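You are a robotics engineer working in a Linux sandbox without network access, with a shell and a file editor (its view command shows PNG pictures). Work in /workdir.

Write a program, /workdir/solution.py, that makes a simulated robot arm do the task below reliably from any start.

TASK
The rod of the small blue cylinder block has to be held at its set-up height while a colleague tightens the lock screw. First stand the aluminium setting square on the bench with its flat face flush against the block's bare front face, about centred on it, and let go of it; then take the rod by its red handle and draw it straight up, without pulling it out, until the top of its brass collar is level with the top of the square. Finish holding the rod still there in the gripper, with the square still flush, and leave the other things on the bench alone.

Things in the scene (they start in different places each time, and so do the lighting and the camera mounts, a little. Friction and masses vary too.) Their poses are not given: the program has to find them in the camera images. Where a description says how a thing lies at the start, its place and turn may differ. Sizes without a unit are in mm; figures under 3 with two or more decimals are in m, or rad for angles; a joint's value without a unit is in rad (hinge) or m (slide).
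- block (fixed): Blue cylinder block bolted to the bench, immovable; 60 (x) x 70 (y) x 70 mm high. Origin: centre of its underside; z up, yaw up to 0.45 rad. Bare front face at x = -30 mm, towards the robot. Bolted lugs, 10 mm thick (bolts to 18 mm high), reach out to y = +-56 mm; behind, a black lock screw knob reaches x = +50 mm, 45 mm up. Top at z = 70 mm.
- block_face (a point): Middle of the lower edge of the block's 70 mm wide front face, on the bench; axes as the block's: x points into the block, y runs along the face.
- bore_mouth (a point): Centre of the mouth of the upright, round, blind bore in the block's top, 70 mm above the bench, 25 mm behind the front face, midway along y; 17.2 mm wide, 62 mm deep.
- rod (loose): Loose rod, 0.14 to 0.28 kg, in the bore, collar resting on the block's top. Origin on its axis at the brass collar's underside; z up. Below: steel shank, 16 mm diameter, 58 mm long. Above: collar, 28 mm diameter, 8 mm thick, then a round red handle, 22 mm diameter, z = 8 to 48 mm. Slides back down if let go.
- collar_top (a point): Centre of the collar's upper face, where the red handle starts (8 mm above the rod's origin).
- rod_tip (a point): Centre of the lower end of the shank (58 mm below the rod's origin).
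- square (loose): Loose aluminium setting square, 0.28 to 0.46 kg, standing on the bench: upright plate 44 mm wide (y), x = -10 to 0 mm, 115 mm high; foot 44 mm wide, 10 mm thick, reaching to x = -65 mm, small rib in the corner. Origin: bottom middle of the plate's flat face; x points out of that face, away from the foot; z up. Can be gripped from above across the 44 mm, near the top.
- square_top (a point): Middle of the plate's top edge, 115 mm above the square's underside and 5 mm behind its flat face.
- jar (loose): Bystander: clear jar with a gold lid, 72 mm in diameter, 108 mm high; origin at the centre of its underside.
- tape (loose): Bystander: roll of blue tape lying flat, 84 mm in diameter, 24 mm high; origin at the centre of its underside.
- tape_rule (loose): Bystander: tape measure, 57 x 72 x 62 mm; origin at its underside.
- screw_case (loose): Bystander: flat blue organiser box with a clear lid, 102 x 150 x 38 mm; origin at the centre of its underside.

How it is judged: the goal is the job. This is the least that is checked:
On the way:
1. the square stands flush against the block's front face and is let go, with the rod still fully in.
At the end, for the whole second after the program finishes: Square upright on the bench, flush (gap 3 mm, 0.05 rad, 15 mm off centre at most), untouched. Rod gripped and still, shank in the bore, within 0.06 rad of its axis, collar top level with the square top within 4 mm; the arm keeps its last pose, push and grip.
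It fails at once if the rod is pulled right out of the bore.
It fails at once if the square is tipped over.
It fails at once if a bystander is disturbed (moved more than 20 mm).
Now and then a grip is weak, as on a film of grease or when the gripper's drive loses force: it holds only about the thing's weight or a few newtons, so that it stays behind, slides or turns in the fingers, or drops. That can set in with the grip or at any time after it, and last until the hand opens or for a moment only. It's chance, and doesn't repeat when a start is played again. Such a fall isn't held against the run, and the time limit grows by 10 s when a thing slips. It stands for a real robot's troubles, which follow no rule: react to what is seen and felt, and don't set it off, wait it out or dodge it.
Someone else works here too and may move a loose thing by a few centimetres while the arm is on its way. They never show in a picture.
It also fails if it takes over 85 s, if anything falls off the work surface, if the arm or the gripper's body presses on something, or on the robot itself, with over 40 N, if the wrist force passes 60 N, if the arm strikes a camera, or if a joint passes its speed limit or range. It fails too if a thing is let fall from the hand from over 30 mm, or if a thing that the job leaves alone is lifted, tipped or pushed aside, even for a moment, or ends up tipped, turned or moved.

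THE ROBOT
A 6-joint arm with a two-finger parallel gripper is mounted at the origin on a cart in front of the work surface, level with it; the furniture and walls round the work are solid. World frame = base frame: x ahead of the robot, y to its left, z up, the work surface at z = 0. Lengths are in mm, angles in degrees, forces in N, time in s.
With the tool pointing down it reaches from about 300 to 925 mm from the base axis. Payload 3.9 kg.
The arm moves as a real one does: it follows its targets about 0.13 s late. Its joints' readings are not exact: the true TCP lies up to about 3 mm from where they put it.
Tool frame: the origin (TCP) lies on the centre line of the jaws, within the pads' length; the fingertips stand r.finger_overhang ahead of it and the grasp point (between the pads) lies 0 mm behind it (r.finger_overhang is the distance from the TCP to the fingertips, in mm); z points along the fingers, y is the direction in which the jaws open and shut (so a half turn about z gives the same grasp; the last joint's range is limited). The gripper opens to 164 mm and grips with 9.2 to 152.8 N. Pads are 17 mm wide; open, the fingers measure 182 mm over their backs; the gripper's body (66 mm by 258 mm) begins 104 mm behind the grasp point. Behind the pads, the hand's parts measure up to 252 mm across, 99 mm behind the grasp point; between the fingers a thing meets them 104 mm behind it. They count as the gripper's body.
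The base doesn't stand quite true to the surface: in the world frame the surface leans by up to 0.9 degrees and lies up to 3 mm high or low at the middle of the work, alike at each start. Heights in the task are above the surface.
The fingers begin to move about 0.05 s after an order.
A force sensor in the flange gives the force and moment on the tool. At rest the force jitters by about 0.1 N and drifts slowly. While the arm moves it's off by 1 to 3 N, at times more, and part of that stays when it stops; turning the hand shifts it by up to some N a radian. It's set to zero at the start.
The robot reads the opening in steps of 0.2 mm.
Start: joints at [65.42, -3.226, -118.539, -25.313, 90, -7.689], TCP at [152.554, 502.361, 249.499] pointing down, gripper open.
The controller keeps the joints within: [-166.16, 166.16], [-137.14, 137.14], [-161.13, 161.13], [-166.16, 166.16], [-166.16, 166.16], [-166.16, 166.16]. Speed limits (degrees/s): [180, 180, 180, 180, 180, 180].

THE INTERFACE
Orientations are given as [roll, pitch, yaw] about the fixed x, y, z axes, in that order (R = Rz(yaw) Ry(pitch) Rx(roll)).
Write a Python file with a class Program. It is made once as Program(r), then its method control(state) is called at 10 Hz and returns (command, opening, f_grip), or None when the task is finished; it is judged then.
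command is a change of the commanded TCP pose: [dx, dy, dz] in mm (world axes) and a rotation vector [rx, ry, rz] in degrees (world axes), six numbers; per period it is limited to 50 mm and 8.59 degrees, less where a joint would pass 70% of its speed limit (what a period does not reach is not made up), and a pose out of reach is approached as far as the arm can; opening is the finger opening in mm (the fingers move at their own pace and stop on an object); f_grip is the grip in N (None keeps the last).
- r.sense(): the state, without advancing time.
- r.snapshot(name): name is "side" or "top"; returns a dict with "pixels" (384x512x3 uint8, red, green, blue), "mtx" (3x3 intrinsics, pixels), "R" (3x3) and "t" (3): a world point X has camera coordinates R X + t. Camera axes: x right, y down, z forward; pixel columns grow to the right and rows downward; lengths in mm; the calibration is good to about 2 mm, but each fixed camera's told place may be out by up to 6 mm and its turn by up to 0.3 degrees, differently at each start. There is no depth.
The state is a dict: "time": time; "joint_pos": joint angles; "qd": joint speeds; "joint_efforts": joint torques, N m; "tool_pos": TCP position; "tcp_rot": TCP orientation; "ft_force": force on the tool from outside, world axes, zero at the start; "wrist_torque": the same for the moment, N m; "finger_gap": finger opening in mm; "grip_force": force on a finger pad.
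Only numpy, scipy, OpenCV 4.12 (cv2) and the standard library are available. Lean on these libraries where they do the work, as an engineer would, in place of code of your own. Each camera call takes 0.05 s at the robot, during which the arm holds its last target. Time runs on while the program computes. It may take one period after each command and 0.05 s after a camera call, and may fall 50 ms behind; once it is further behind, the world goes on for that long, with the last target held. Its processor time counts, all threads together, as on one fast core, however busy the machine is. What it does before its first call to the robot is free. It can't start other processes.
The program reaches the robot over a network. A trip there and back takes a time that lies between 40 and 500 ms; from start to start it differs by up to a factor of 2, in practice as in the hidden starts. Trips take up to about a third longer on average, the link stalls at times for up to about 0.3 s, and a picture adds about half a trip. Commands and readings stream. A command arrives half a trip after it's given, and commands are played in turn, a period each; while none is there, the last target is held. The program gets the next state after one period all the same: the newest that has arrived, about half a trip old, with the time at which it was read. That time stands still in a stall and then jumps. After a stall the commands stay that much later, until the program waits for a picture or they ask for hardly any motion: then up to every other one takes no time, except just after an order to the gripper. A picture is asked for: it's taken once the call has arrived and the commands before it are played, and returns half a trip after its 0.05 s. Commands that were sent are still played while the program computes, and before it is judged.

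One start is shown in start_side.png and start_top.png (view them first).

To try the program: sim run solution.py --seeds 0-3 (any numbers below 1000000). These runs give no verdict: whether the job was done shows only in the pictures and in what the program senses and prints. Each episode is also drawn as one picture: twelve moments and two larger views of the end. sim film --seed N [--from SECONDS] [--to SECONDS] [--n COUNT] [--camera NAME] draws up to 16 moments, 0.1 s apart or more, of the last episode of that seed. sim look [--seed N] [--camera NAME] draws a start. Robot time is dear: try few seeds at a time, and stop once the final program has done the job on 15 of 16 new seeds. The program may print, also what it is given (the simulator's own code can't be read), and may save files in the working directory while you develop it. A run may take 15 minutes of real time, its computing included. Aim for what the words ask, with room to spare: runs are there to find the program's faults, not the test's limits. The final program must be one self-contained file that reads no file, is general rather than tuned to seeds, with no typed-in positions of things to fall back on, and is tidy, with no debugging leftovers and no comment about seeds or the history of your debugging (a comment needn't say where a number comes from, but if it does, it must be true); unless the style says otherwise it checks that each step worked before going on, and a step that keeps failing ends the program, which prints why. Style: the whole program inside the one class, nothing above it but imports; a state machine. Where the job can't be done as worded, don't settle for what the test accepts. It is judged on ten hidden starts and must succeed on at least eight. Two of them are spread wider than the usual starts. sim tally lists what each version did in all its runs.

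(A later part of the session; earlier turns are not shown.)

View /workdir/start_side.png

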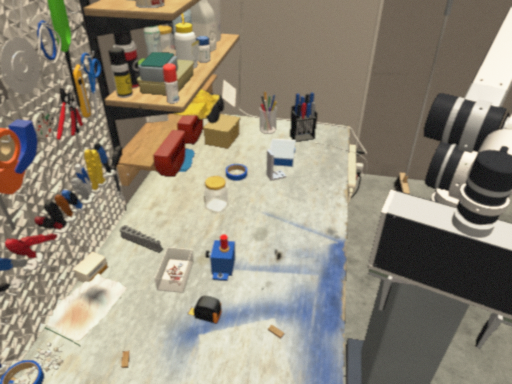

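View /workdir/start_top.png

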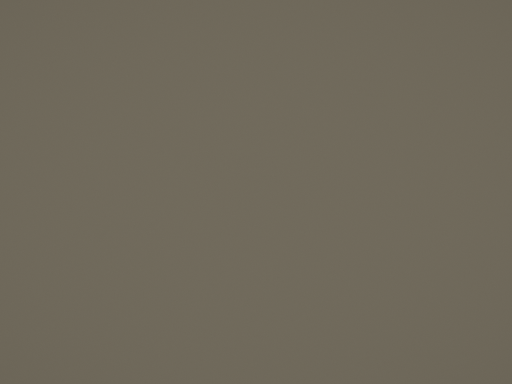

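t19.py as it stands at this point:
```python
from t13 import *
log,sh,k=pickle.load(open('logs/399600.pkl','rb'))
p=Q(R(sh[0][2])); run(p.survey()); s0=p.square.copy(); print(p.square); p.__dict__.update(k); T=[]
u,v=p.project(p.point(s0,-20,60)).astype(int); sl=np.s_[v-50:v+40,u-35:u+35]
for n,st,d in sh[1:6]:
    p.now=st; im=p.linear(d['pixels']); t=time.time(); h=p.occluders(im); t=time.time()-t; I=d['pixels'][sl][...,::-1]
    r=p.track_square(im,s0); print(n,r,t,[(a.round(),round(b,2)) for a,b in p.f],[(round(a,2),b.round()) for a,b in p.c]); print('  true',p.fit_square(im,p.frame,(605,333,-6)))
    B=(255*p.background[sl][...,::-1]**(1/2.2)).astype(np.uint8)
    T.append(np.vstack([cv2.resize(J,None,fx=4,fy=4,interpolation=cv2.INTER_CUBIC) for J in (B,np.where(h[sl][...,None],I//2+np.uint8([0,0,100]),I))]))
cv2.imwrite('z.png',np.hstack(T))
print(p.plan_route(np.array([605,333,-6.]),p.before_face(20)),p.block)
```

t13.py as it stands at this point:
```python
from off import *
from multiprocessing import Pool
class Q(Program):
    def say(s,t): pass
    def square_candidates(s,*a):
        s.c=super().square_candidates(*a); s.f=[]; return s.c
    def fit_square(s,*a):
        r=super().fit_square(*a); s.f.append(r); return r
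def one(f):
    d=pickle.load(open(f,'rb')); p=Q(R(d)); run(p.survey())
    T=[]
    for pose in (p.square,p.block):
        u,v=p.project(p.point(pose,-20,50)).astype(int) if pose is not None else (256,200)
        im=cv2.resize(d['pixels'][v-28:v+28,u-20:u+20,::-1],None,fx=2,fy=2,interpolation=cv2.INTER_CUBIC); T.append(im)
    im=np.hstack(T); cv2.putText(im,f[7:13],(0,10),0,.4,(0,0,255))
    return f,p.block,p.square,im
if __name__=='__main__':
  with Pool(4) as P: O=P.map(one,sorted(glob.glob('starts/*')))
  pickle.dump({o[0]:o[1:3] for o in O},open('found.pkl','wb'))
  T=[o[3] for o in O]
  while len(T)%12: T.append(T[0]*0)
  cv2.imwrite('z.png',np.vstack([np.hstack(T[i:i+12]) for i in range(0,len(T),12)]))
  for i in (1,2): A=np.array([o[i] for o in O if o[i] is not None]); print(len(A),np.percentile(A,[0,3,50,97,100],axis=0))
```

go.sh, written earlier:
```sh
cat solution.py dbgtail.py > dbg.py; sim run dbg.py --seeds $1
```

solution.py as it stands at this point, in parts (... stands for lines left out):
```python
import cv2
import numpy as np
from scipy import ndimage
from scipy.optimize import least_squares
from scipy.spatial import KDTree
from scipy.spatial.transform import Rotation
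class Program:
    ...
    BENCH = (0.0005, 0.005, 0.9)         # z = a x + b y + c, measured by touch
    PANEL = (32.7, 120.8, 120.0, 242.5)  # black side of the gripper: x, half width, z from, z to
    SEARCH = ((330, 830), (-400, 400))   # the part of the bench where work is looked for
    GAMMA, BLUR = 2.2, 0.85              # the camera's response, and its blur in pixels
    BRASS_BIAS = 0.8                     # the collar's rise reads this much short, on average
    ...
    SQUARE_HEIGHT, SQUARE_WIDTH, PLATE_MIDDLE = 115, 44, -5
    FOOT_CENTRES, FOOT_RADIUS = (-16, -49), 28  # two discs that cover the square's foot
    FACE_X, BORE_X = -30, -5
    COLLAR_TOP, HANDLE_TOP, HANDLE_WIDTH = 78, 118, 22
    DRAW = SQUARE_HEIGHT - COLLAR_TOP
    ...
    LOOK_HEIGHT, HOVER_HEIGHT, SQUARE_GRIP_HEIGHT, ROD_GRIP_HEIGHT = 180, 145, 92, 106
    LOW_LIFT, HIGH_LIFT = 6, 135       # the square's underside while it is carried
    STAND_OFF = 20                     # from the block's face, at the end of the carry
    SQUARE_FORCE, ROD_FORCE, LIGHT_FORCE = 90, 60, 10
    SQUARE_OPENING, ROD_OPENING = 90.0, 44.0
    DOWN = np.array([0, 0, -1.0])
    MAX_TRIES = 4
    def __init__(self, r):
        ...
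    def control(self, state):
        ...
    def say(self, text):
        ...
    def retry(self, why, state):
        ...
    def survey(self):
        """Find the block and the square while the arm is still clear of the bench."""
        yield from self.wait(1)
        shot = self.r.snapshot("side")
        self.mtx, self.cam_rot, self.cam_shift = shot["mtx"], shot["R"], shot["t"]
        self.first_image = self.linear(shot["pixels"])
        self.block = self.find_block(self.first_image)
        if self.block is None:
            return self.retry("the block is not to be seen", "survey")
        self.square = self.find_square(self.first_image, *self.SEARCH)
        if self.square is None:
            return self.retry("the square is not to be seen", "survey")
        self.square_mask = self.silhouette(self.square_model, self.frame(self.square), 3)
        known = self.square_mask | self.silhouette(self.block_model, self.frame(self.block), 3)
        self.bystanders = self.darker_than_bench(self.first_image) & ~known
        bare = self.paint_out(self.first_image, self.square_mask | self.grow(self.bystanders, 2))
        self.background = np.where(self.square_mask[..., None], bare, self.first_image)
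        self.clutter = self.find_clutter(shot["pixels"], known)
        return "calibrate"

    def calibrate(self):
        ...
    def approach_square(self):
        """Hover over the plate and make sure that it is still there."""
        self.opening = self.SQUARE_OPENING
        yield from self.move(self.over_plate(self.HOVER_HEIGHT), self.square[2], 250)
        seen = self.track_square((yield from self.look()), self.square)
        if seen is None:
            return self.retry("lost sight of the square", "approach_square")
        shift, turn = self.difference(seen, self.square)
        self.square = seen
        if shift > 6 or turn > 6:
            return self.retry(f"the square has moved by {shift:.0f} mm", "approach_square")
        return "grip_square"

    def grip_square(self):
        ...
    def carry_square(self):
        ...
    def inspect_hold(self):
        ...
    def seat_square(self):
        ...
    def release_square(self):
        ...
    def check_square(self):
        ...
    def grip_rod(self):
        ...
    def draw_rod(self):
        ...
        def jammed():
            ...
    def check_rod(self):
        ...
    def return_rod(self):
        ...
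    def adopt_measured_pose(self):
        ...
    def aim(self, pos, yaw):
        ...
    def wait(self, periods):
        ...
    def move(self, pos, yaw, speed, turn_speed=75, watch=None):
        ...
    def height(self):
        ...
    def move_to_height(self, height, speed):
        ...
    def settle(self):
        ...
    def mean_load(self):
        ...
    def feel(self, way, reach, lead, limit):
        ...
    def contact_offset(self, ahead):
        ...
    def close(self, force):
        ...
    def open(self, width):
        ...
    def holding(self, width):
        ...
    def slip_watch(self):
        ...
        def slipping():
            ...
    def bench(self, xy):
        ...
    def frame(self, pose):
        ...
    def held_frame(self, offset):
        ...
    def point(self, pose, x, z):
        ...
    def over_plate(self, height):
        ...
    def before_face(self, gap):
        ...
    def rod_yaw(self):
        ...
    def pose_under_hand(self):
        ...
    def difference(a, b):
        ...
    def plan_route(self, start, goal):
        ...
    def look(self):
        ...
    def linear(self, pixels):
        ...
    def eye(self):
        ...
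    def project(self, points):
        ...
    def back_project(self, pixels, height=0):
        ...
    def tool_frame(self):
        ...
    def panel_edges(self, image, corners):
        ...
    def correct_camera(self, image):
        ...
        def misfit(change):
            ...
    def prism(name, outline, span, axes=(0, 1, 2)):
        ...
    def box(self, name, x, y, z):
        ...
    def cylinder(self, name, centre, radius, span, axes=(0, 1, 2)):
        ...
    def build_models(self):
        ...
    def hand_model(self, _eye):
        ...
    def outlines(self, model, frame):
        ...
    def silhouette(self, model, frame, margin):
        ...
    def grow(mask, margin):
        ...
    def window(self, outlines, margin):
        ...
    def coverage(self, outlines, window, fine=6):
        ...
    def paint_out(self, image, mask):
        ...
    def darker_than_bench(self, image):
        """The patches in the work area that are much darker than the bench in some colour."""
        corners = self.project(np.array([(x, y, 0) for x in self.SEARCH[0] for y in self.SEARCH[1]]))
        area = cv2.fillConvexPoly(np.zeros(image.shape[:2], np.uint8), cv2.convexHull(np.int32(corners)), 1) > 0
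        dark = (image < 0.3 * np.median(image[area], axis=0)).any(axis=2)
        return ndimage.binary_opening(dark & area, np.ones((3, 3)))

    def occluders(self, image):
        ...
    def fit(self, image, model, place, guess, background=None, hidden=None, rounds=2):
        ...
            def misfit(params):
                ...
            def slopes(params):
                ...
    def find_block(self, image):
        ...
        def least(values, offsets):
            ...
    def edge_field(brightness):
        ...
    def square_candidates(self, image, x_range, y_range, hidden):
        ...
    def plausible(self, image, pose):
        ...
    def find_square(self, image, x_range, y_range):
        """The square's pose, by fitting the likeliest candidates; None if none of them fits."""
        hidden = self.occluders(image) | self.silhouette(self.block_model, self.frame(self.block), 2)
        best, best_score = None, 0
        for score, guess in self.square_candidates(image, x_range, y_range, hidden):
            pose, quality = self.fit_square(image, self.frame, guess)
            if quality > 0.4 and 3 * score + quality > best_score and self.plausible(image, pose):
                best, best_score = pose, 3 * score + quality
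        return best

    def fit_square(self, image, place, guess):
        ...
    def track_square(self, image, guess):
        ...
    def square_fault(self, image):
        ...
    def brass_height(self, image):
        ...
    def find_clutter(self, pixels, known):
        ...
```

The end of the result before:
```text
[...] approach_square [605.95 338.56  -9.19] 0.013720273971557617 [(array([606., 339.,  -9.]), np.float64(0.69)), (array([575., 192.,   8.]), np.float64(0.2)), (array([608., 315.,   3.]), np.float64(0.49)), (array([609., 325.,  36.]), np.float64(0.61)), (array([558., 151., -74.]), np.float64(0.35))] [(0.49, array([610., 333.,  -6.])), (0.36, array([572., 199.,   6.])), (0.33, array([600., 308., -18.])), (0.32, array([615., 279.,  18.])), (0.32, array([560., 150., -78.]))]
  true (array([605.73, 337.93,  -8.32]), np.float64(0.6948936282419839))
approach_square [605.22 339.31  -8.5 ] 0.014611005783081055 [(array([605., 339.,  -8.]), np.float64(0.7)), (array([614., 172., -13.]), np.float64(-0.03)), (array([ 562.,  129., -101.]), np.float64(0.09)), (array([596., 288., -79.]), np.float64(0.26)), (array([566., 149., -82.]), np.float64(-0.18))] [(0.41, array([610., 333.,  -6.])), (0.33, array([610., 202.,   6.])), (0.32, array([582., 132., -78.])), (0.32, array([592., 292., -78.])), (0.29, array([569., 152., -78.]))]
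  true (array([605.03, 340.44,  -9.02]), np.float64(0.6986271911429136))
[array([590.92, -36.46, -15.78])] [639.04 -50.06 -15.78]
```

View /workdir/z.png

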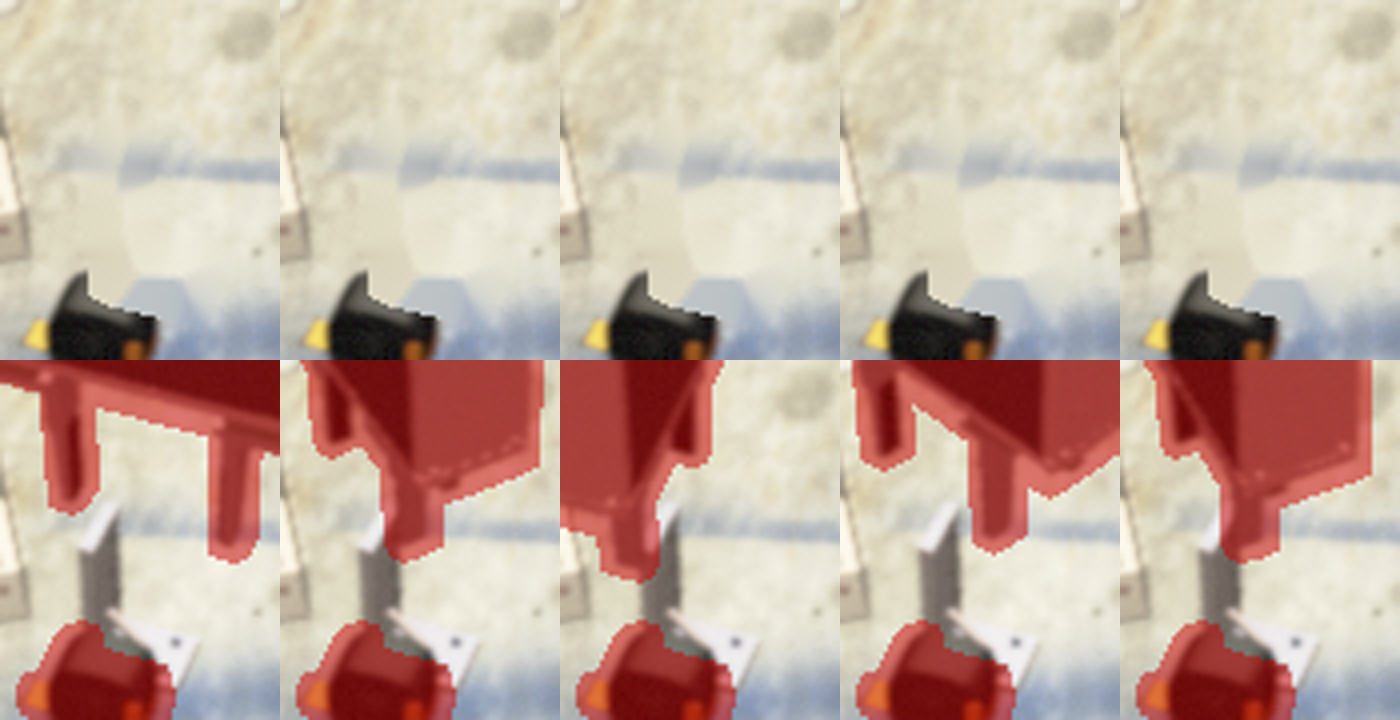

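```bash
cd /workdir && python3 - <<'E'
s=open('solution.py').read()
s=s.replace("""            if quality > 0.4 and 3 * score + quality > best_score and self.plausible(image, pose):
""","""            fits = quality > 0.4 and max(self.difference(pose, guess)) < 35 and self.plausible(image, pose)
            if fits and 3 * score + quality > best_score:
""")
s=s.replace("""        area = cv2.fillConvexPoly(np.zeros(image.shape[:2], np.uint8), cv2.convexHull(np.int32(corners)), 1) > 0
""","""        area = np.zeros(image.shape[:2], np.uint8)
        area = cv2.fillConvexPoly(area, cv2.convexHull(np.int32(corners)), 1) > 0
""")
s=s.replace("""        dark = (image < 0.3 * np.median(image[area], axis=0)).any(axis=2)
        return ndimage.binary_opening(dark & area, np.ones((3, 3)))
""","""        return area & (image < 0.3 * np.median(image[area], axis=0)).any(axis=2)
""").replace('"""The patches in the work area that','"""The pixels in the work area that')
open('solution.py','w').write(s)
E
OMP_NUM_THREADS=1 python3 t19.py | cut -c1-60; time OMP_NUM_THREADS=1 python3 t16.py; awk 'length>110' solution.py
```

```text
[598.98 306.78  -7.17]
calibrate [605.8  338.11  -7.57] 0.013565540313720703 [(arra
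  true (array([605.7 , 339.09,  -8.56]), np.float64(0.693929
approach_square [605.42 339.65  -9.43] 0.017760038375854492 
  true (array([605.3 , 337.46,  -8.94]), np.float64(0.695472
approach_square [605.38 340.85  -9.18] 0.01746964454650879 [
  true (array([605.27, 341.15,  -9.12]), np.float64(0.706499
approach_square [606.   338.38  -8.97] 0.01757979393005371 [
  true (array([605.67, 338.09,  -7.04]), np.float64(0.693644
approach_square [605.17 340.36  -9.19] 0.018729448318481445 
  true (array([605.24, 339.22,  -9.  ]), np.float64(0.700608
[array([590.92, -36.46, -15.78])] [639.04 -50.06 -15.78]
approach_square [0.48 0.64 0.76]
check_square [0.69 0.75 0.79]
check_rod [0.67 0.73 0.77]
inspect_hold [0.74 0.75 0.82]
('logs/399600.pkl', 'approach_square', np.float64(0.5839755100575821), array([ -1.42,   6.05, -50.49]))
('old/374848.pkl', 'check_square', np.float64(0.7196115138113304), array([0.07, 3.41, 5.05]))
('old/374848.pkl', 'check_rod', np.float64(0.7090240978237813), array([0.06, 3.36, 5.05]))
[] 0.0 [75.56 77.77 79.13 79.84 80.7 ]

real	2m38.594s
user	9m25.209s
sys	0m0.779s
```

```bash
cd /workdir && cat > t20.py <<'E'
from t13 import *
import sol_v_before_occl as old
log,sh,k=pickle.load(open('old/374848.pkl','rb')); T=[]
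for C in (old.Program,Program):
    p=C(R(sh[0][2])); run(p.survey()); p.__dict__.update(k)
    for n,st,d in sh:
        if n.startswith('check'):
            p.now=st; im=p.linear(d['pixels']); g=p.before_face(0); print(n,g,p.fit_square(im,p.frame,g),p.track_square(im,g+[25,25,10]))
            u,v=p.project(p.point(g,-20,60)).astype(int); sl=np.s_[v-40:v+40,u-35:u+35]; I=d['pixels'][sl][...,::-1]
            if C is Program: T.append(cv2.resize(np.where(p.occluders(im)[sl][...,None],I//2+np.uint8([0,0,100]),I),None,fx=5,fy=5,interpolation=cv2.INTER_CUBIC))
cv2.imwrite('z.png',np.hstack(T))
E
OMP_NUM_THREADS=1 python3 t20.py
```

View /workdir/z.png

```text
check_square [ 503.63 -232.12    3.49] (array([ 503.41, -231.95,    2.76]), np.float64(0.7163825326471975)) [ 503.7  -228.58    8.05]
check_rod [ 503.63 -232.12    3.49] (array([ 503.33, -231.61,    3.08]), np.float64(0.7138112647545627)) [ 503.68 -228.77    7.68]
check_rod [ 503.63 -232.12    3.49] (array([ 503.41, -231.75,    2.96]), np.float64(0.7116231644725444)) [ 503.72 -228.75    7.9 ]
check_rod [ 503.63 -232.12    3.49] (array([ 503.38, -231.77,    3.  ]), np.float64(0.7162158795827416)) [ 503.65 -228.87    7.59]
check_rod [ 503.63 -232.12    3.49] (array([ 503.35, -231.91,    2.72]), np.float64(0.7140734427017119)) [ 503.69 -228.79    7.78]
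check_square [ 503.63 -232.12    3.49] (array([ 503.49, -232.56,    2.11]), np.float64(0.7196115138113304)) [ 503.67 -229.69    6.29]
check_rod [ 503.63 -232.12    3.49] (array([ 503.56, -232.15,    2.5 ]), np.float64(0.7090240978237813)) [ 503.79 -229.7     6.38]
check_rod [ 503.63 -232.12    3.49] (array([ 503.57, -232.48,    2.25]), np.float64(0.7096776427483332)) [ 503.68 -229.67    6.39]
check_rod [ 503.63 -232.12    3.49] (array([ 503.54, -232.42,    2.29]), np.float64(0.7118846186943582)) [ 503.59 -229.77    6.46]
check_rod [ 503.63 -232.12    3.49] (array([ 503.43, -232.68,    1.79]), np.float64(0.7104119767528343)) [ 503.73 -229.83    6.28]
```

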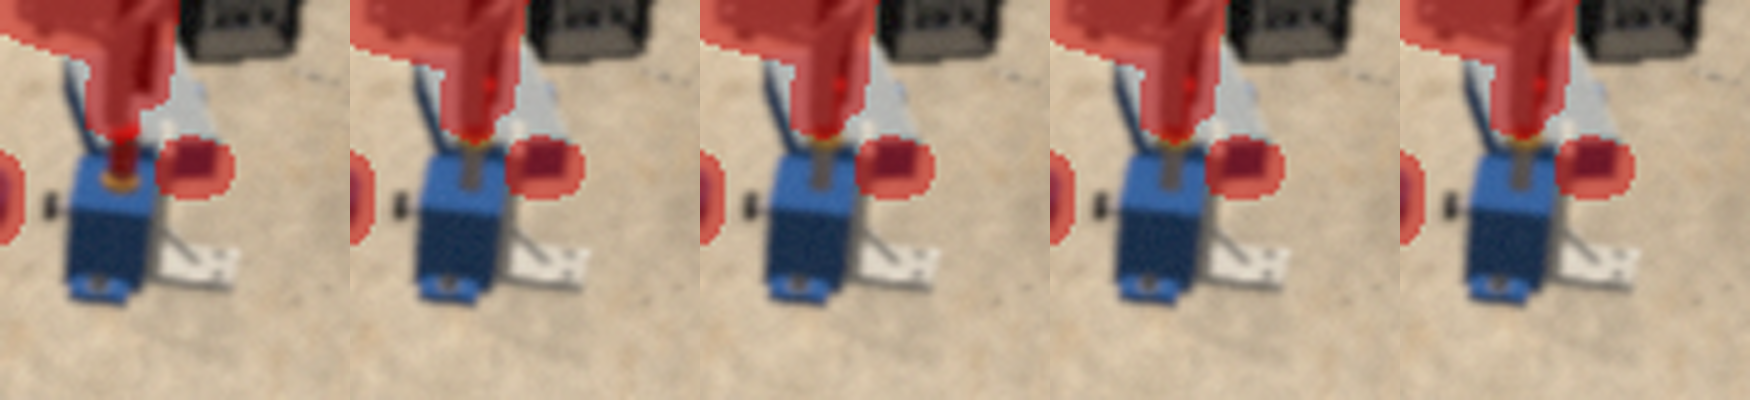

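```bash
cd /workdir && sim run solution.py --seeds 1007; sim run solution.py --seeds 2000-2003
```

```text
seed 1007: ran (44.95 s, 3.43 s of it while the program computed)
  peaks (forces smoothed over 0.04 s; joint_speed as a share of its limit): {'wrist_N': 10.09, 'joint_speed': 0.39}; upsets: ['square was moved 19 mm at 3.8 s']
  printed:
      5.0 s calibrate: block at (639, -50, -16), square at (606, 338, -9)
     30.9 s check_square: the square is flush: gap 0.9 mm, -2.5 mm off centre, skew 1.4 deg
     35.7 s check_rod: the square is flush: gap 0.9 mm, -2.3 mm off centre, skew 1.2 deg
     36.5 s check_rod: the collar is seen -36.3 mm from level
     36.5 s check_rod: the rod has slipped
     42.7 s check_rod: the square is flush: gap 0.9 mm, -2.6 mm off centre, skew 1.3 deg
     43.5 s check_rod: the collar is seen +0.1 mm from level
     43.5 s done: the rod is held level with the square
seed 1007 drawn, picture: /workdir/pics/film_173_1007.png
1 run
seed 2000: ran (38.74 s, 2.34 s of it while the program computed)
  peaks (forces smoothed over 0.04 s; joint_speed as a share of its limit): {'wrist_N': 8.99, 'joint_speed': 0.37}; upsets: ['square was moved 18 mm at 3.8 s']
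  printed:
      5.0 s calibrate: block at (444, -111, -0), square at (632, 81, -26)
     31.1 s check_square: the square is flush: gap -0.4 mm, -1.7 mm off centre, skew 2.0 deg
     36.4 s check_rod: the square is flush: gap -0.5 mm, -1.9 mm off centre, skew 2.4 deg
     37.2 s check_rod: the collar is seen +0.1 mm from level
     37.2 s done: the rod is held level with the square
seed 2001: ran (40.59 s, 1.98 s of it while the program computed)
  peaks (forces smoothed over 0.04 s; joint_speed as a share of its limit): {'wrist_N': 9.73, 'joint_speed': 0.32}
  printed:
      5.2 s calibrate: block at (585, -107, 24), square at (467, 150, 35)
     31.6 s check_square: the square is flush: gap -0.3 mm, 0.0 mm off centre, skew -0.3 deg
     38.0 s check_rod: the square is flush: gap -0.3 mm, -0.0 mm off centre, skew -0.0 deg
     39.0 s check_rod: the collar is seen +0.1 mm from level
     39.0 s done: the rod is held level with the square
seed 2002: ran (39.63 s, 2.27 s of it while the program computed)
  peaks (forces smoothed over 0.04 s; joint_speed as a share of its limit): {'wrist_N': 8.99, 'joint_speed': 0.37}
  printed:
      5.3 s calibrate: block at (493, -240, -18), square at (673, 223, -34)
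     32.0 s check_square: the square is flush: gap 1.4 mm, -0.5 mm off centre, skew 0.5 deg
     37.3 s check_rod: the square is flush: gap 1.4 mm, -0.5 mm off centre, skew 0.7 deg
     38.1 s check_rod: the collar is seen +0.8 mm from level
     38.1 s done: the rod is held level with the square
seed 2003: ran (41.37 s, 1.48 s of it while the program computed)
  peaks (forces smoothed over 0.04 s; joint_speed as a share of its limit): {'wrist_N': 10.23, 'joint_speed': 0.36}
  printed:
      4.5 s calibrate: block at (516, -252, 25), square at (649, 259, -11)
     33.1 s check_square: the square is flush: gap -0.8 mm, -1.6 mm off centre, skew 1.1 deg
     39.0 s check_rod: the square is flush: gap -0.8 mm, -1.6 mm off centre, skew 1.1 deg
     39.8 s check_rod: the collar is seen -0.2 mm from level
     39.8 s done: the rod is held level with the square
seed 2000 drawn, picture: /workdir/pics/film_177_2000.png
seed 2001 drawn, picture: /workdir/pics/film_177_2001.png
seed 2002 drawn, picture: /workdir/pics/film_177_2002.png
seed 2003 drawn, picture: /workdir/pics/film_177_2003.png
4 run
```

View /workdir/pics/film_173_1007.png

```bash
cd /workdir && sim run solution.py --seeds 2004-2009
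```

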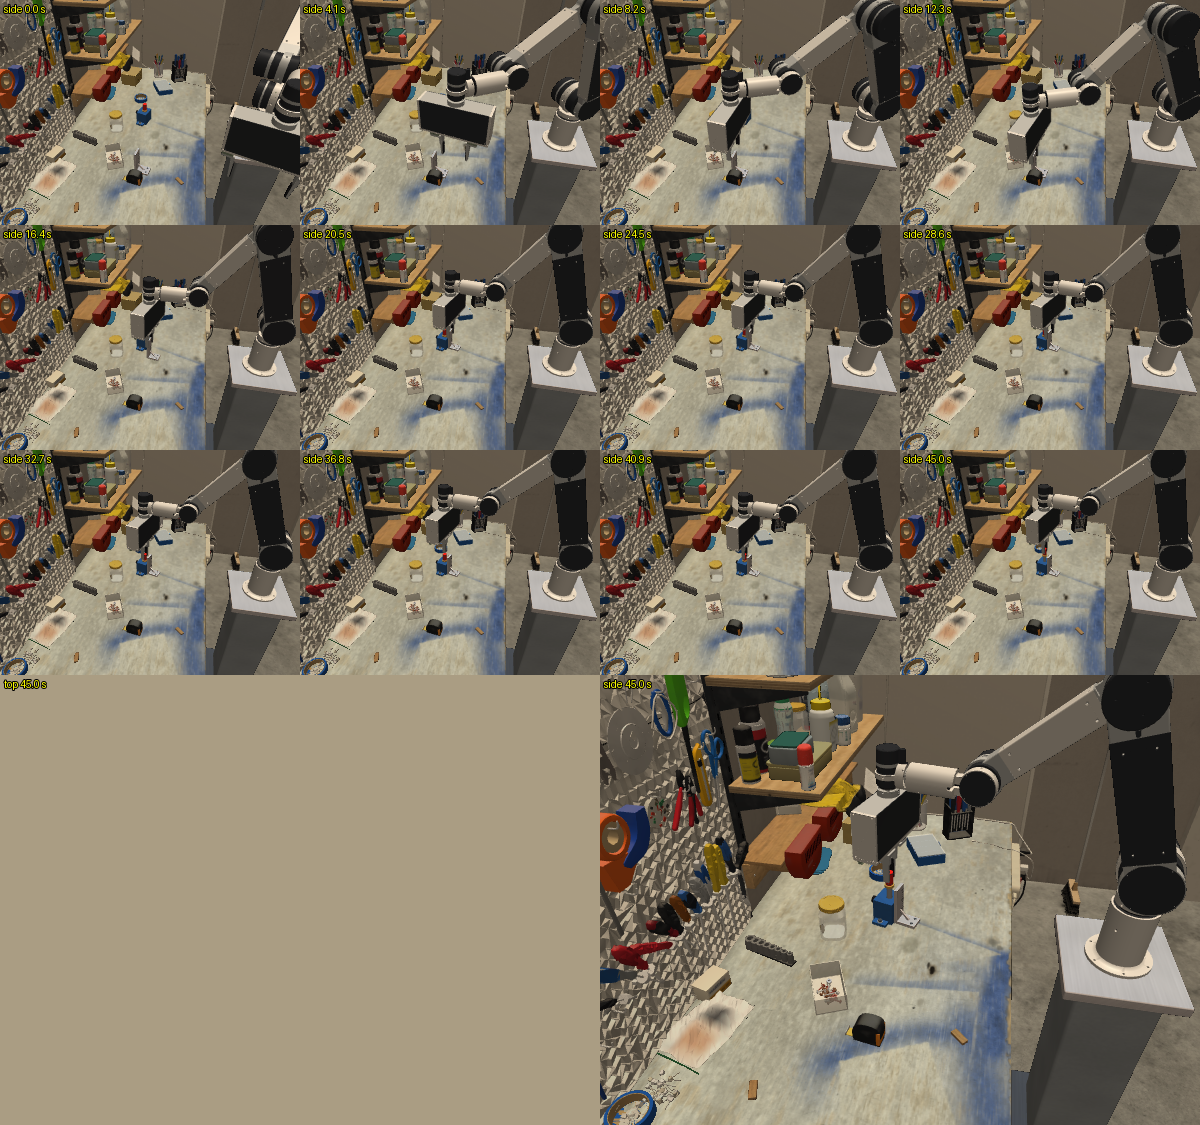

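```text
seed 2004: ran (42.2 s, 3.97 s of it while the program computed)
  peaks (forces smoothed over 0.04 s; joint_speed as a share of its limit): {'wrist_N': 11.42, 'joint_speed': 0.38}; upsets: ['square was moved 35 mm at 5.0 s']
  printed:
      6.3 s calibrate: block at (442, -252, 8), square at (481, 178, 21)
     33.6 s check_square: the square is flush: gap -0.8 mm, -2.0 mm off centre, skew 1.7 deg
     39.8 s check_rod: the square is flush: gap -1.1 mm, -2.7 mm off centre, skew 2.6 deg
     40.6 s check_rod: the collar is seen +0.1 mm from level
     40.6 s done: the rod is held level with the square
seed 2005: ran (56.58 s, 4.97 s of it while the program computed)
  peaks (forces smoothed over 0.04 s; joint_speed as a share of its limit): {'wrist_N': 11.42, 'joint_speed': 0.37}; upsets: ['square was moved 27 mm at 5.3 s']
  printed:
      6.3 s calibrate: block at (574, 103, 19), square at (581, -226, 8)
      9.5 s approach_square: the square has moved by 7 mm
     11.3 s approach_square: the square has moved by 14 mm
     23.2 s inspect_hold: the square has shifted in the fingers
     27.2 s approach_square: the square has moved by 3 mm
     48.8 s check_square: the square is flush: gap -0.4 mm, -0.2 mm off centre, skew 1.2 deg
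     54.1 s check_rod: the square is flush: gap -0.4 mm, -0.2 mm off centre, skew 1.2 deg
     55.0 s check_rod: the collar is seen +1.6 mm from level
     55.0 s done: the rod is held level with the square
seed 2006: ran (46.43 s, 2.94 s of it while the program computed)
  peaks (forces smoothed over 0.04 s; joint_speed as a share of its limit): {'wrist_N': 10.45, 'joint_speed': 0.37}; upsets: ['square was moved 24 mm at 4.6 s']
  printed:
      6.0 s calibrate: block at (577, 178, -8), square at (605, -163, -10)
     37.9 s check_square: the square is flush: gap 0.7 mm, -3.3 mm off centre, skew 2.0 deg
     43.8 s check_rod: the square is flush: gap 0.7 mm, -3.3 mm off centre, skew 2.0 deg
     44.8 s check_rod: the collar is seen -0.1 mm from level
     44.8 s done: the rod is held level with the square
seed 2007: ran (37.61 s, 1.63 s of it while the program computed)
  peaks (forces smoothed over 0.04 s; joint_speed as a share of its limit): {'wrist_N': 10.4, 'joint_speed': 0.37}; upsets: ['square was moved 34 mm at 3.0 s']
  printed:
      4.2 s calibrate: block at (397, -210, 8), square at (538, 140, -9)
     29.5 s check_square: the square is flush: gap -0.0 mm, -0.7 mm off centre, skew 1.7 deg
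     35.3 s check_rod: the square is flush: gap -0.0 mm, -0.7 mm off centre, skew 1.8 deg
     36.1 s check_rod: the collar is seen -0.1 mm from level
     36.1 s done: the rod is held level with the square
seed 2008: ran (37.26 s, 1.84 s of it while the program computed)
  peaks (forces smoothed over 0.04 s; joint_speed as a share of its limit): {'wrist_N': 9.61, 'joint_speed': 0.36}
  printed:
      5.0 s calibrate: block at (469, -60, -25), square at (671, 96, 9)
     29.7 s check_square: the square is flush: gap 1.2 mm, -1.2 mm off centre, skew 0.4 deg
     34.9 s check_rod: the square is flush: gap 1.0 mm, -1.0 mm off centre, skew -0.0 deg
     35.7 s check_rod: the collar is seen +0.5 mm from level
     35.7 s done: the rod is held level with the square
seed 2009: ran (40.26 s, 3.07 s of it while the program computed)
  peaks (forces smoothed over 0.04 s; joint_speed as a share of its limit): {'wrist_N': 9.07, 'joint_speed': 0.38}; upsets: ['square was moved 31 mm at 4.8 s']
  printed:
      5.9 s calibrate: block at (444, 166, -5), square at (588, -214, -25)
     32.9 s check_square: the square is flush: gap 0.4 mm, -1.9 mm off centre, skew 1.8 deg
     37.9 s check_rod: the square is flush: gap 0.5 mm, -1.9 mm off centre, skew 1.7 deg
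     38.7 s check_rod: the collar is seen +0.1 mm from level
     38.7 s done: the rod is held level with the square
seed 2004 drawn, picture: /workdir/pics/film_183_2004.png
seed 2005 drawn, picture: /workdir/pics/film_183_2005.png
seed 2006 drawn, picture: /workdir/pics/film_183_2006.png
seed 2007 drawn, picture: /workdir/pics/film_183_2007.png
seed 2008 drawn, picture: /workdir/pics/film_183_2008.png
seed 2009 drawn, picture: /workdir/pics/film_183_2009.png
6 run
```

```bash
cd /workdir && sim film --seed 2005 --from 5 --to 30 --n 12; mv logs/* old/; sh go.sh 2005
```

```text
picture: /workdir/pics/part_0_2005.png
seed 2005: ran (56.89 s, 4.68 s of it while the program computed)
  peaks (forces smoothed over 0.04 s; joint_speed as a share of its limit): {'wrist_N': 14.86, 'joint_speed': 0.37}; upsets: ['square was moved 27 mm at 4.6 s']
  printed:
       fit calibrate [ 571.2 -206.9   24.8] 0.21
       fit calibrate [ 581.5 -225.9    8.1] 0.47
       fit calibrate [ 577.2 -245.5  -26.8] 0.54
       fit calibrate [ 577.2 -245.2  -27.6] 0.54
       fit calibrate [ 582.1 -224.4   13.2] 0.28
       fit calibrate [ 696.5 -403.3   20.7] 0.02
      5.7 s calibrate: block at (574, 103, 20), square at (582, -226, 8)
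    log 385309
       fit approach_square [ 583.2 -233.2   -4.3] 0.66
       fit approach_square [ 583.2 -233.3   -4.3] 0.66
       fit approach_square [ 583.1 -233.6   -4.8] 0.64
       fit approach_square [ 577.3 -245.   -28.7] 0.41
       fit approach_square [ 565.6 -268.6  -77.1] 0.33
       fit approach_square [ 581.5 -221.9   12.5] 0.5
      9.1 s approach_square: the square has moved by 8 mm
       fit approach_square [ 576.8 -244.6  -27.3] 0.52
       fit approach_square [ 576.9 -245.1  -27. ] 0.52
       fit approach_square [ 581.2 -222.2   14.5] 0.31
       fit approach_square [ 576.8 -244.9  -27.7] 0.52
       fit approach_square [ 577.1 -244.7  -29.2] 0.52
       fit approach_square [ 578.  -252.5  -39.2] 0.5
     11.2 s approach_square: the square has moved by 13 mm
       fit approach_square [ 577.1 -245.   -26.9] 0.53
       fit approach_square [ 577.  -245.3  -27.2] 0.53
       fit approach_square [ 581.7 -223.3   14.9] 0.25
       fit approach_square [ 577.1 -244.7  -26.7] 0.53
       fit approach_square [ 577.2 -244.7  -28.9] 0.53
       fit approach_square [ 577.7 -244.6  -26.8] 0.54
       fit inspect_hold [-14.2  -9.7  -7.5] 0.5
     23.0 s inspect_hold: the square has shifted in the fingers
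       fit approach_square [612.5 167.1 -16. ] 0.29
       fit approach_square [527.1 108.7 -69.9] 0.58
       fit approach_square [618.5 193.7  18.4] 0.14
     27.1 s approach_square: the square has moved by 3 mm
       fit inspect_hold [ 0.   0.1 -0.6] 0.83
     49.1 s check_square: the square is flush: gap -0.3 mm, 0.5 mm off centre, skew 0.8 deg
     54.4 s check_rod: the square is flush: gap -0.4 mm, 0.4 mm off centre, skew 0.8 deg
     55.3 s check_rod: the collar is seen +1.7 mm from level
     55.3 s done: the rod is held level with the square
    log 385309
seed 2005 drawn, picture: /workdir/pics/film_184_2005.png
1 run
```

```bash
cd /workdir && cat > t21.py <<'E'
from t13 import *
log,sh,k=pickle.load(open('logs/385309.pkl','rb'))
p=Q(R(sh[0][2])); run(p.survey()); s0=p.square.copy(); print(p.square); p.__dict__.update(k); T=[]
u,v=p.project(p.point(s0,-20,60)).astype(int); sl=np.s_[v-35:v+35,u-25:u+25]
for n,st,d in sh[0:5]:
    p.now=st; im=p.linear(d['pixels']); h=p.occluders(im); I=d['pixels'][sl][...,::-1]; print(n,st['tcp_rot'],st['tool_pos'])
    T.append(np.vstack([cv2.resize(J,None,fx=7,fy=7,interpolation=cv2.INTER_CUBIC) for J in (I,np.where(h[sl][...,None],I//2+np.uint8([0,0,100]),I))]))
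cv2.imwrite('z.png',np.hstack(T))
E
OMP_NUM_THREADS=1 python3 t21.py
```

View /workdir/z.png

```text
[ 552.95 -209.34   -0.27]
survey [-179.99    0.06   73.11] [152.39 501.97 249.04]
calibrate [180.    -0.06  80.01] [ 552.71 -148.54  180.5 ]
approach_square [-179.97   -0.02    8.2 ] [ 576.55 -227.07  145.1 ]
approach_square [179.97  -0.05  -4.04] [ 578.43 -233.76  145.29]
approach_square [179.99   0.04 -26.74] [ 572.76 -243.66  144.77]
```

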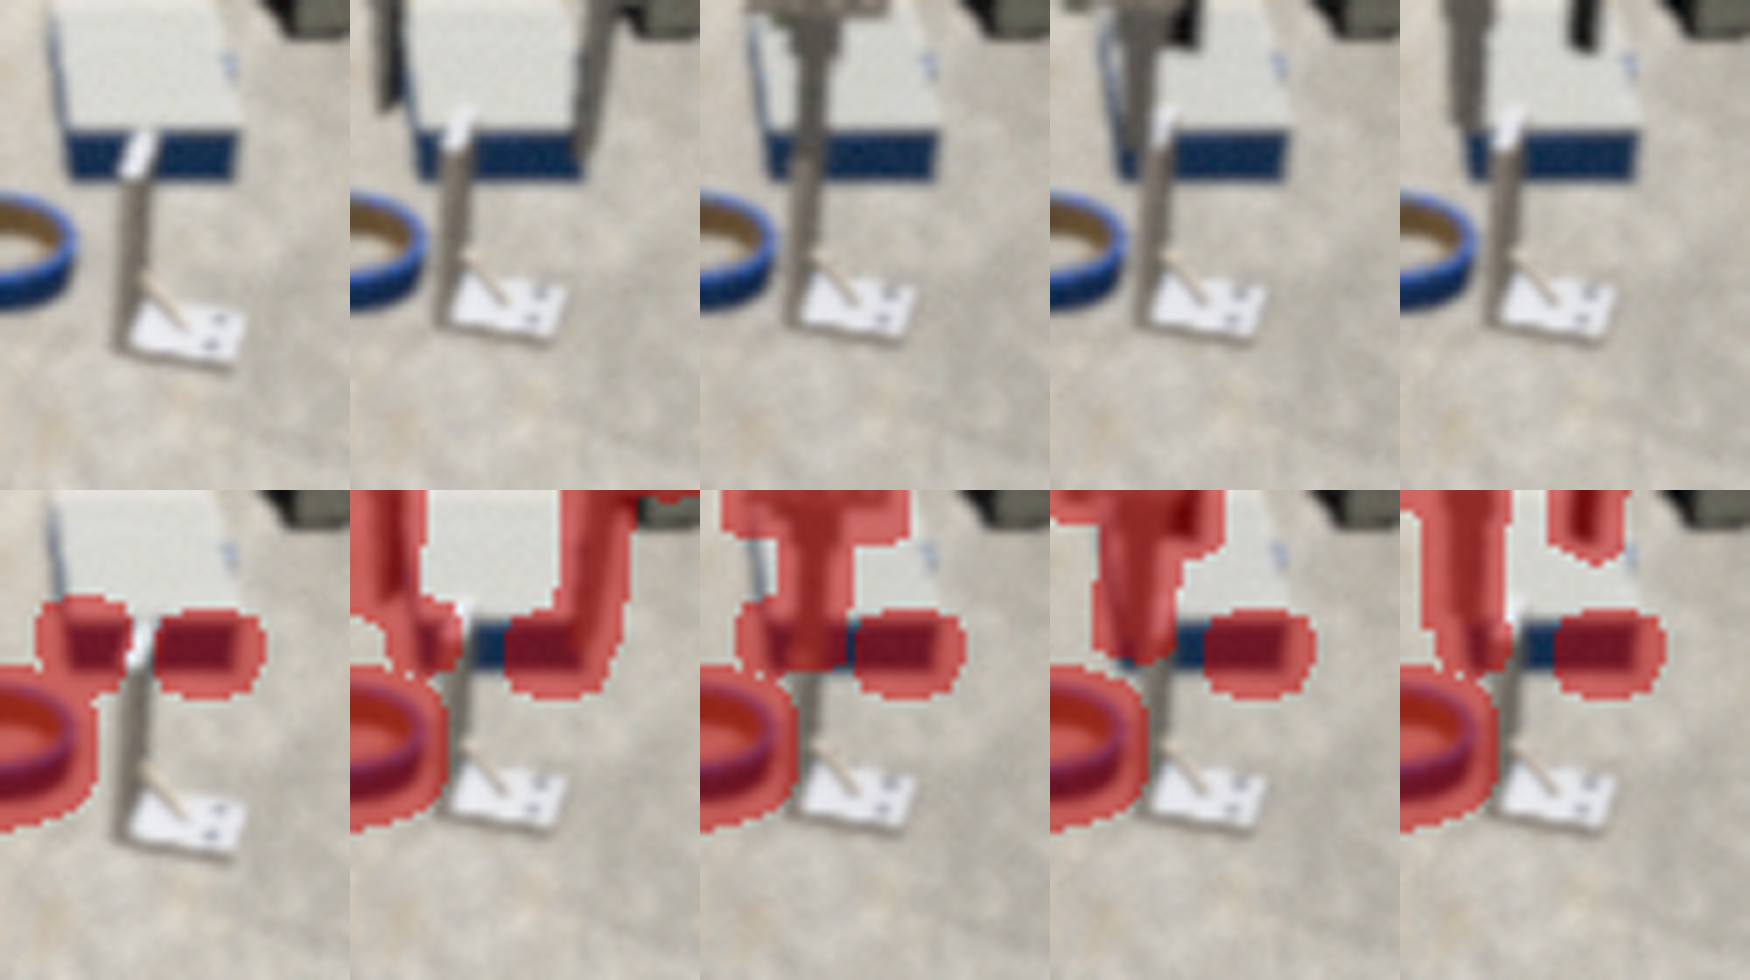

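```bash
cd /workdir && cat > t22.py <<'E'
from t13 import *
TR={'399600':(605.5,339,-8.5),'385309':(583,-233,-3)}
def one(f):
    log,sh,k=pickle.load(open(f,'rb')); out=[]
    if '399972' in f: return out
    p=Q(R(sh[0][2])); run(p.survey()); px=p.project(p.frame(p.square)[1]); yaw=p.square[2]; p.__dict__.update(k); s0=np.r_[p.back_project(px)[:2],yaw]
    G=[l for l in log if l[0]=='grip_square']
    key=f[-10:-4]
    if key in TR: tr=np.array(TR[key])
    elif not G: return out
    else: p.pos,p.yaw=G[8][2],G[8][3]; tr=p.pose_under_hand()
    t0=G[0][1]['time'] if G else 99
    S=[x for x in sh if x[0] in('calibrate','approach_square') and x[1]['time']<t0][:4]
    moved=max(p.difference(tr,s0))>6
    if not moved: S=S[-1:]
    plain=p.paint_out(p.first_image,p.square_mask); bare=p.background; occ=p.occluders
    unsure=np.abs(np.sqrt(plain)-np.sqrt(bare)).max(axis=2)>0.15
    for n,st,d in S:
        p.now=st; im=p.linear(d['pixels']); r=[]
        for mode in range(4):
            p.background=bare if mode==0 else plain; p.occluders=occ
            if mode==2: # nearer of the two
                e=[np.abs(np.sqrt(im)-np.sqrt(b)).sum(axis=2) for b in (plain,bare)]; p.background=np.where((e[0]<e[1])[...,None],plain,bare)
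            if mode==3: p.occluders=lambda i:p.silhouette(p.hand_model,p.tool_frame(),2)
            q=p.track_square(im,s0); r.append(np.r_[q-tr,p.fit_square(im,p.frame,q)[1]] if q is not None else np.full(4,99.))
        out.append((key,n,moved,np.array(r)))
    return out
with Pool(4) as P: O=sum(P.map(one,sorted(glob.glob('logs/*')+glob.glob('old/*'))),[])
for o in O:
    if np.abs(o[3][:,:3]).max()>4: print(o[0],o[1],o[2],*o[3])
print(len(O),sum(o[2] for o in O))
E
time OMP_NUM_THREADS=1 python3 t22.py
```

```text
385309 calibrate True [-1.43  7.   11.05  0.47] [ 0.37  0.05 -0.02  0.71] [0.39 0.16 0.17 0.71] [0.14 0.23 0.46 0.73]
385309 approach_square True [ -5.95 -12.49 -25.25   0.52] [ 0.36 -0.01 -0.45  0.69] [ 0.35 -0.03 -0.47  0.69] [ 0.4   0.03 -0.24  0.72]
385309 approach_square True [ -5.66 -11.32 -22.42   0.53] [ 0.4   0.02 -0.23  0.7 ] [ 0.39 -0.02 -0.36  0.7 ] [ 0.21 -0.12 -0.16  0.72]
381653 calibrate True [ 0.75 -7.41 -1.84  0.74] [ 0.75 -7.41 -1.84  0.74] [ 0.75 -7.41 -1.84  0.74] [ 0.75 -7.41 -1.84  0.74]
381653 approach_square True [ 0.86 -5.99 -0.25  0.71] [ 0.86 -5.99 -0.25  0.71] [ 0.86 -5.99 -0.25  0.71] [ 0.86 -5.99 -0.25  0.71]
396066 calibrate True [ 1.09 -4.02 -0.74  0.74] [ 1.09 -4.02 -0.74  0.74] [ 1.09 -4.02 -0.74  0.74] [ 1.09 -4.02 -0.74  0.74]
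399600 calibrate True [ 0.41 -0.29 -0.7   0.7 ] [ 0.09 -1.5   0.75  0.69] [ 0.24 -0.19 -0.01  0.66] [ 0.03 -4.09  3.72  0.43]
399600 approach_square True [-0.16  1.36 -1.21  0.7 ] [-0.04 -0.7  -0.98  0.69] [-0.02  0.71 -1.36  0.66] [ 0.25 -4.78  2.87  0.42]
399600 approach_square True [ 0.13  1.74 -1.38  0.7 ] [ 0.33 -0.43 -0.8   0.7 ] [-0.03  1.59 -1.36  0.68] [ 0.28 -4.56  3.09  0.44]
399600 approach_square True [ 0.39 -0.66 -0.85  0.69] [ 0.35 -1.79  0.07  0.68] [ 0.46 -0.51 -0.55  0.65] [-0.07 -3.74  4.11  0.42]
41 27

real	0m48.727s
user	2m55.942s
sys	0m0.554s
```

```bash
cd /workdir && python3 - <<'E'
s=open('solution.py').read()
a='''        known = self.square_mask | self.silhouette(self.block_model, self.frame(self.block), 3)
        self.bystanders = self.darker_than_bench(self.first_image) & ~known
        bare = self.paint_out(self.first_image, self.square_mask | self.grow(self.bystanders, 2))
        self.background = np.where(self.square_mask[..., None], bare, self.first_image)
'''
assert a in s
s=s.replace(a,'''        self.background = self.paint_out(self.first_image, self.square_mask)
        known = self.square_mask | self.silhouette(self.block_model, self.frame(self.block), 3)
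        self.bystanders = self.darker_than_bench(self.first_image) & ~known
''')
a='''f"the square has moved by {shift:.0f} mm", "approach_square")'''
assert a in s
s=s.replace(a,'''f"the square has moved by {shift:.0f} mm, {turn:.0f} deg", "approach_square")''')
open('solution.py','w').write(s)
E
awk 'length>110' solution.py; OMP_NUM_THREADS=1 python3 t16.py; md5sum solution.py; sim run solution.py --seeds 3000-3004
```

```text
approach_square [0.55 0.66 0.75]
check_square [0.69 0.75 0.79]
check_rod [0.67 0.73 0.77]
inspect_hold [0.5  0.67 0.81]
('old/374848.pkl', 'check_square', np.float64(0.7196115138113304), array([0.07, 3.41, 5.05]))
('old/374848.pkl', 'check_rod', np.float64(0.7090240978237813), array([0.06, 3.36, 5.05]))
('old/399600.pkl', 'approach_square', np.float64(0.5465720595701395), array([ -0.94,   4.77, -49.31]))
[] 0.0 [75.56 77.77 79.13 79.84 80.7 ]
f45f5d3dc5bb80449d1156d29dbb37bb  solution.py
seed 3000: ran (43.46 s, 2.77 s of it while the program computed)
  peaks (forces smoothed over 0.04 s; joint_speed as a share of its limit): {'wrist_N': 9.76, 'joint_speed': 0.34}; upsets: ['square was moved 17 mm at 4.3 s']
  printed:
      5.5 s calibrate: block at (419, -212, -16), square at (640, 242, 31)
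     35.1 s check_square: the square is flush: gap 0.8 mm, -0.2 mm off centre, skew -0.6 deg
     40.8 s check_rod: the square is flush: gap 0.8 mm, -0.1 mm off centre, skew -0.8 deg
     41.8 s check_rod: the collar is seen +0.2 mm from level
     41.8 s done: the rod is held level with the square
seed 3001: ran (38.48 s, 2.15 s of it while the program computed)
  peaks (forces smoothed over 0.04 s; joint_speed as a share of its limit): {'wrist_N': 9.41, 'joint_speed': 0.35}
  printed:
      5.5 s calibrate: block at (490, -30, 10), square at (561, 125, -3)
     30.5 s check_square: the square is flush: gap -0.0 mm, -1.0 mm off centre, skew 2.2 deg
     35.9 s check_rod: the square is flush: gap -0.1 mm, -1.1 mm off centre, skew 2.4 deg
     36.9 s check_rod: the collar is seen +0.2 mm from level
     36.9 s done: the rod is held level with the square
seed 3002: ran (45.19 s, 2.04 s of it while the program computed)
  peaks (forces smoothed over 0.04 s; joint_speed as a share of its limit): {'wrist_N': 13.3, 'joint_speed': 0.35}
  printed:
      5.2 s calibrate: block at (563, -201, -5), square at (555, 56, 9)
     16.6 s inspect_hold: the square has shifted in the fingers
     37.6 s check_square: the square is flush: gap 0.8 mm, 0.2 mm off centre, skew 0.9 deg
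     42.8 s check_rod: the square is flush: gap 0.8 mm, 0.3 mm off centre, skew 0.9 deg
     43.6 s check_rod: the collar is seen -0.7 mm from level
     43.6 s done: the rod is held level with the square
seed 3003: ran (40.09 s, 2.17 s of it while the program computed)
  peaks (forces smoothed over 0.04 s; joint_speed as a share of its limit): {'wrist_N': 10.07, 'joint_speed': 0.36}
  printed:
      5.7 s calibrate: block at (593, 264, 9), square at (477, -19, 13)
     31.9 s check_square: the square is flush: gap 0.2 mm, 0.9 mm off centre, skew 0.3 deg
     37.5 s check_rod: the square is flush: gap 0.2 mm, 1.1 mm off centre, skew 0.1 deg
     38.5 s check_rod: the collar is seen +1.1 mm from level
     38.5 s done: the rod is held level with the square
seed 3004: ran (36.11 s, 2.17 s of it while the program computed)
  peaks (forces smoothed over 0.04 s; joint_speed as a share of its limit): {'wrist_N': 10.73, 'joint_speed': 0.39}
  printed:
      5.6 s calibrate: block at (516, 180, 4), square at (615, -97, -23)
     29.0 s check_square: the square is flush: gap -0.2 mm, -1.7 mm off centre, skew 1.8 deg
     33.8 s check_rod: the square is flush: gap -0.1 mm, -1.7 mm off centre, skew 1.8 deg
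     34.6 s check_rod: the collar is seen -0.1 mm from level
     34.6 s done: the rod is held level with the square
seed 3000 drawn, picture: /workdir/pics/film_189_3000.png
seed 3001 drawn, picture: /workdir/pics/film_189_3001.png
seed 3002 drawn, picture: /workdir/pics/film_189_3002.png
seed 3003 drawn, picture: /workdir/pics/film_189_3003.png
seed 3004 drawn, picture: /workdir/pics/film_189_3004.png
5 run
```

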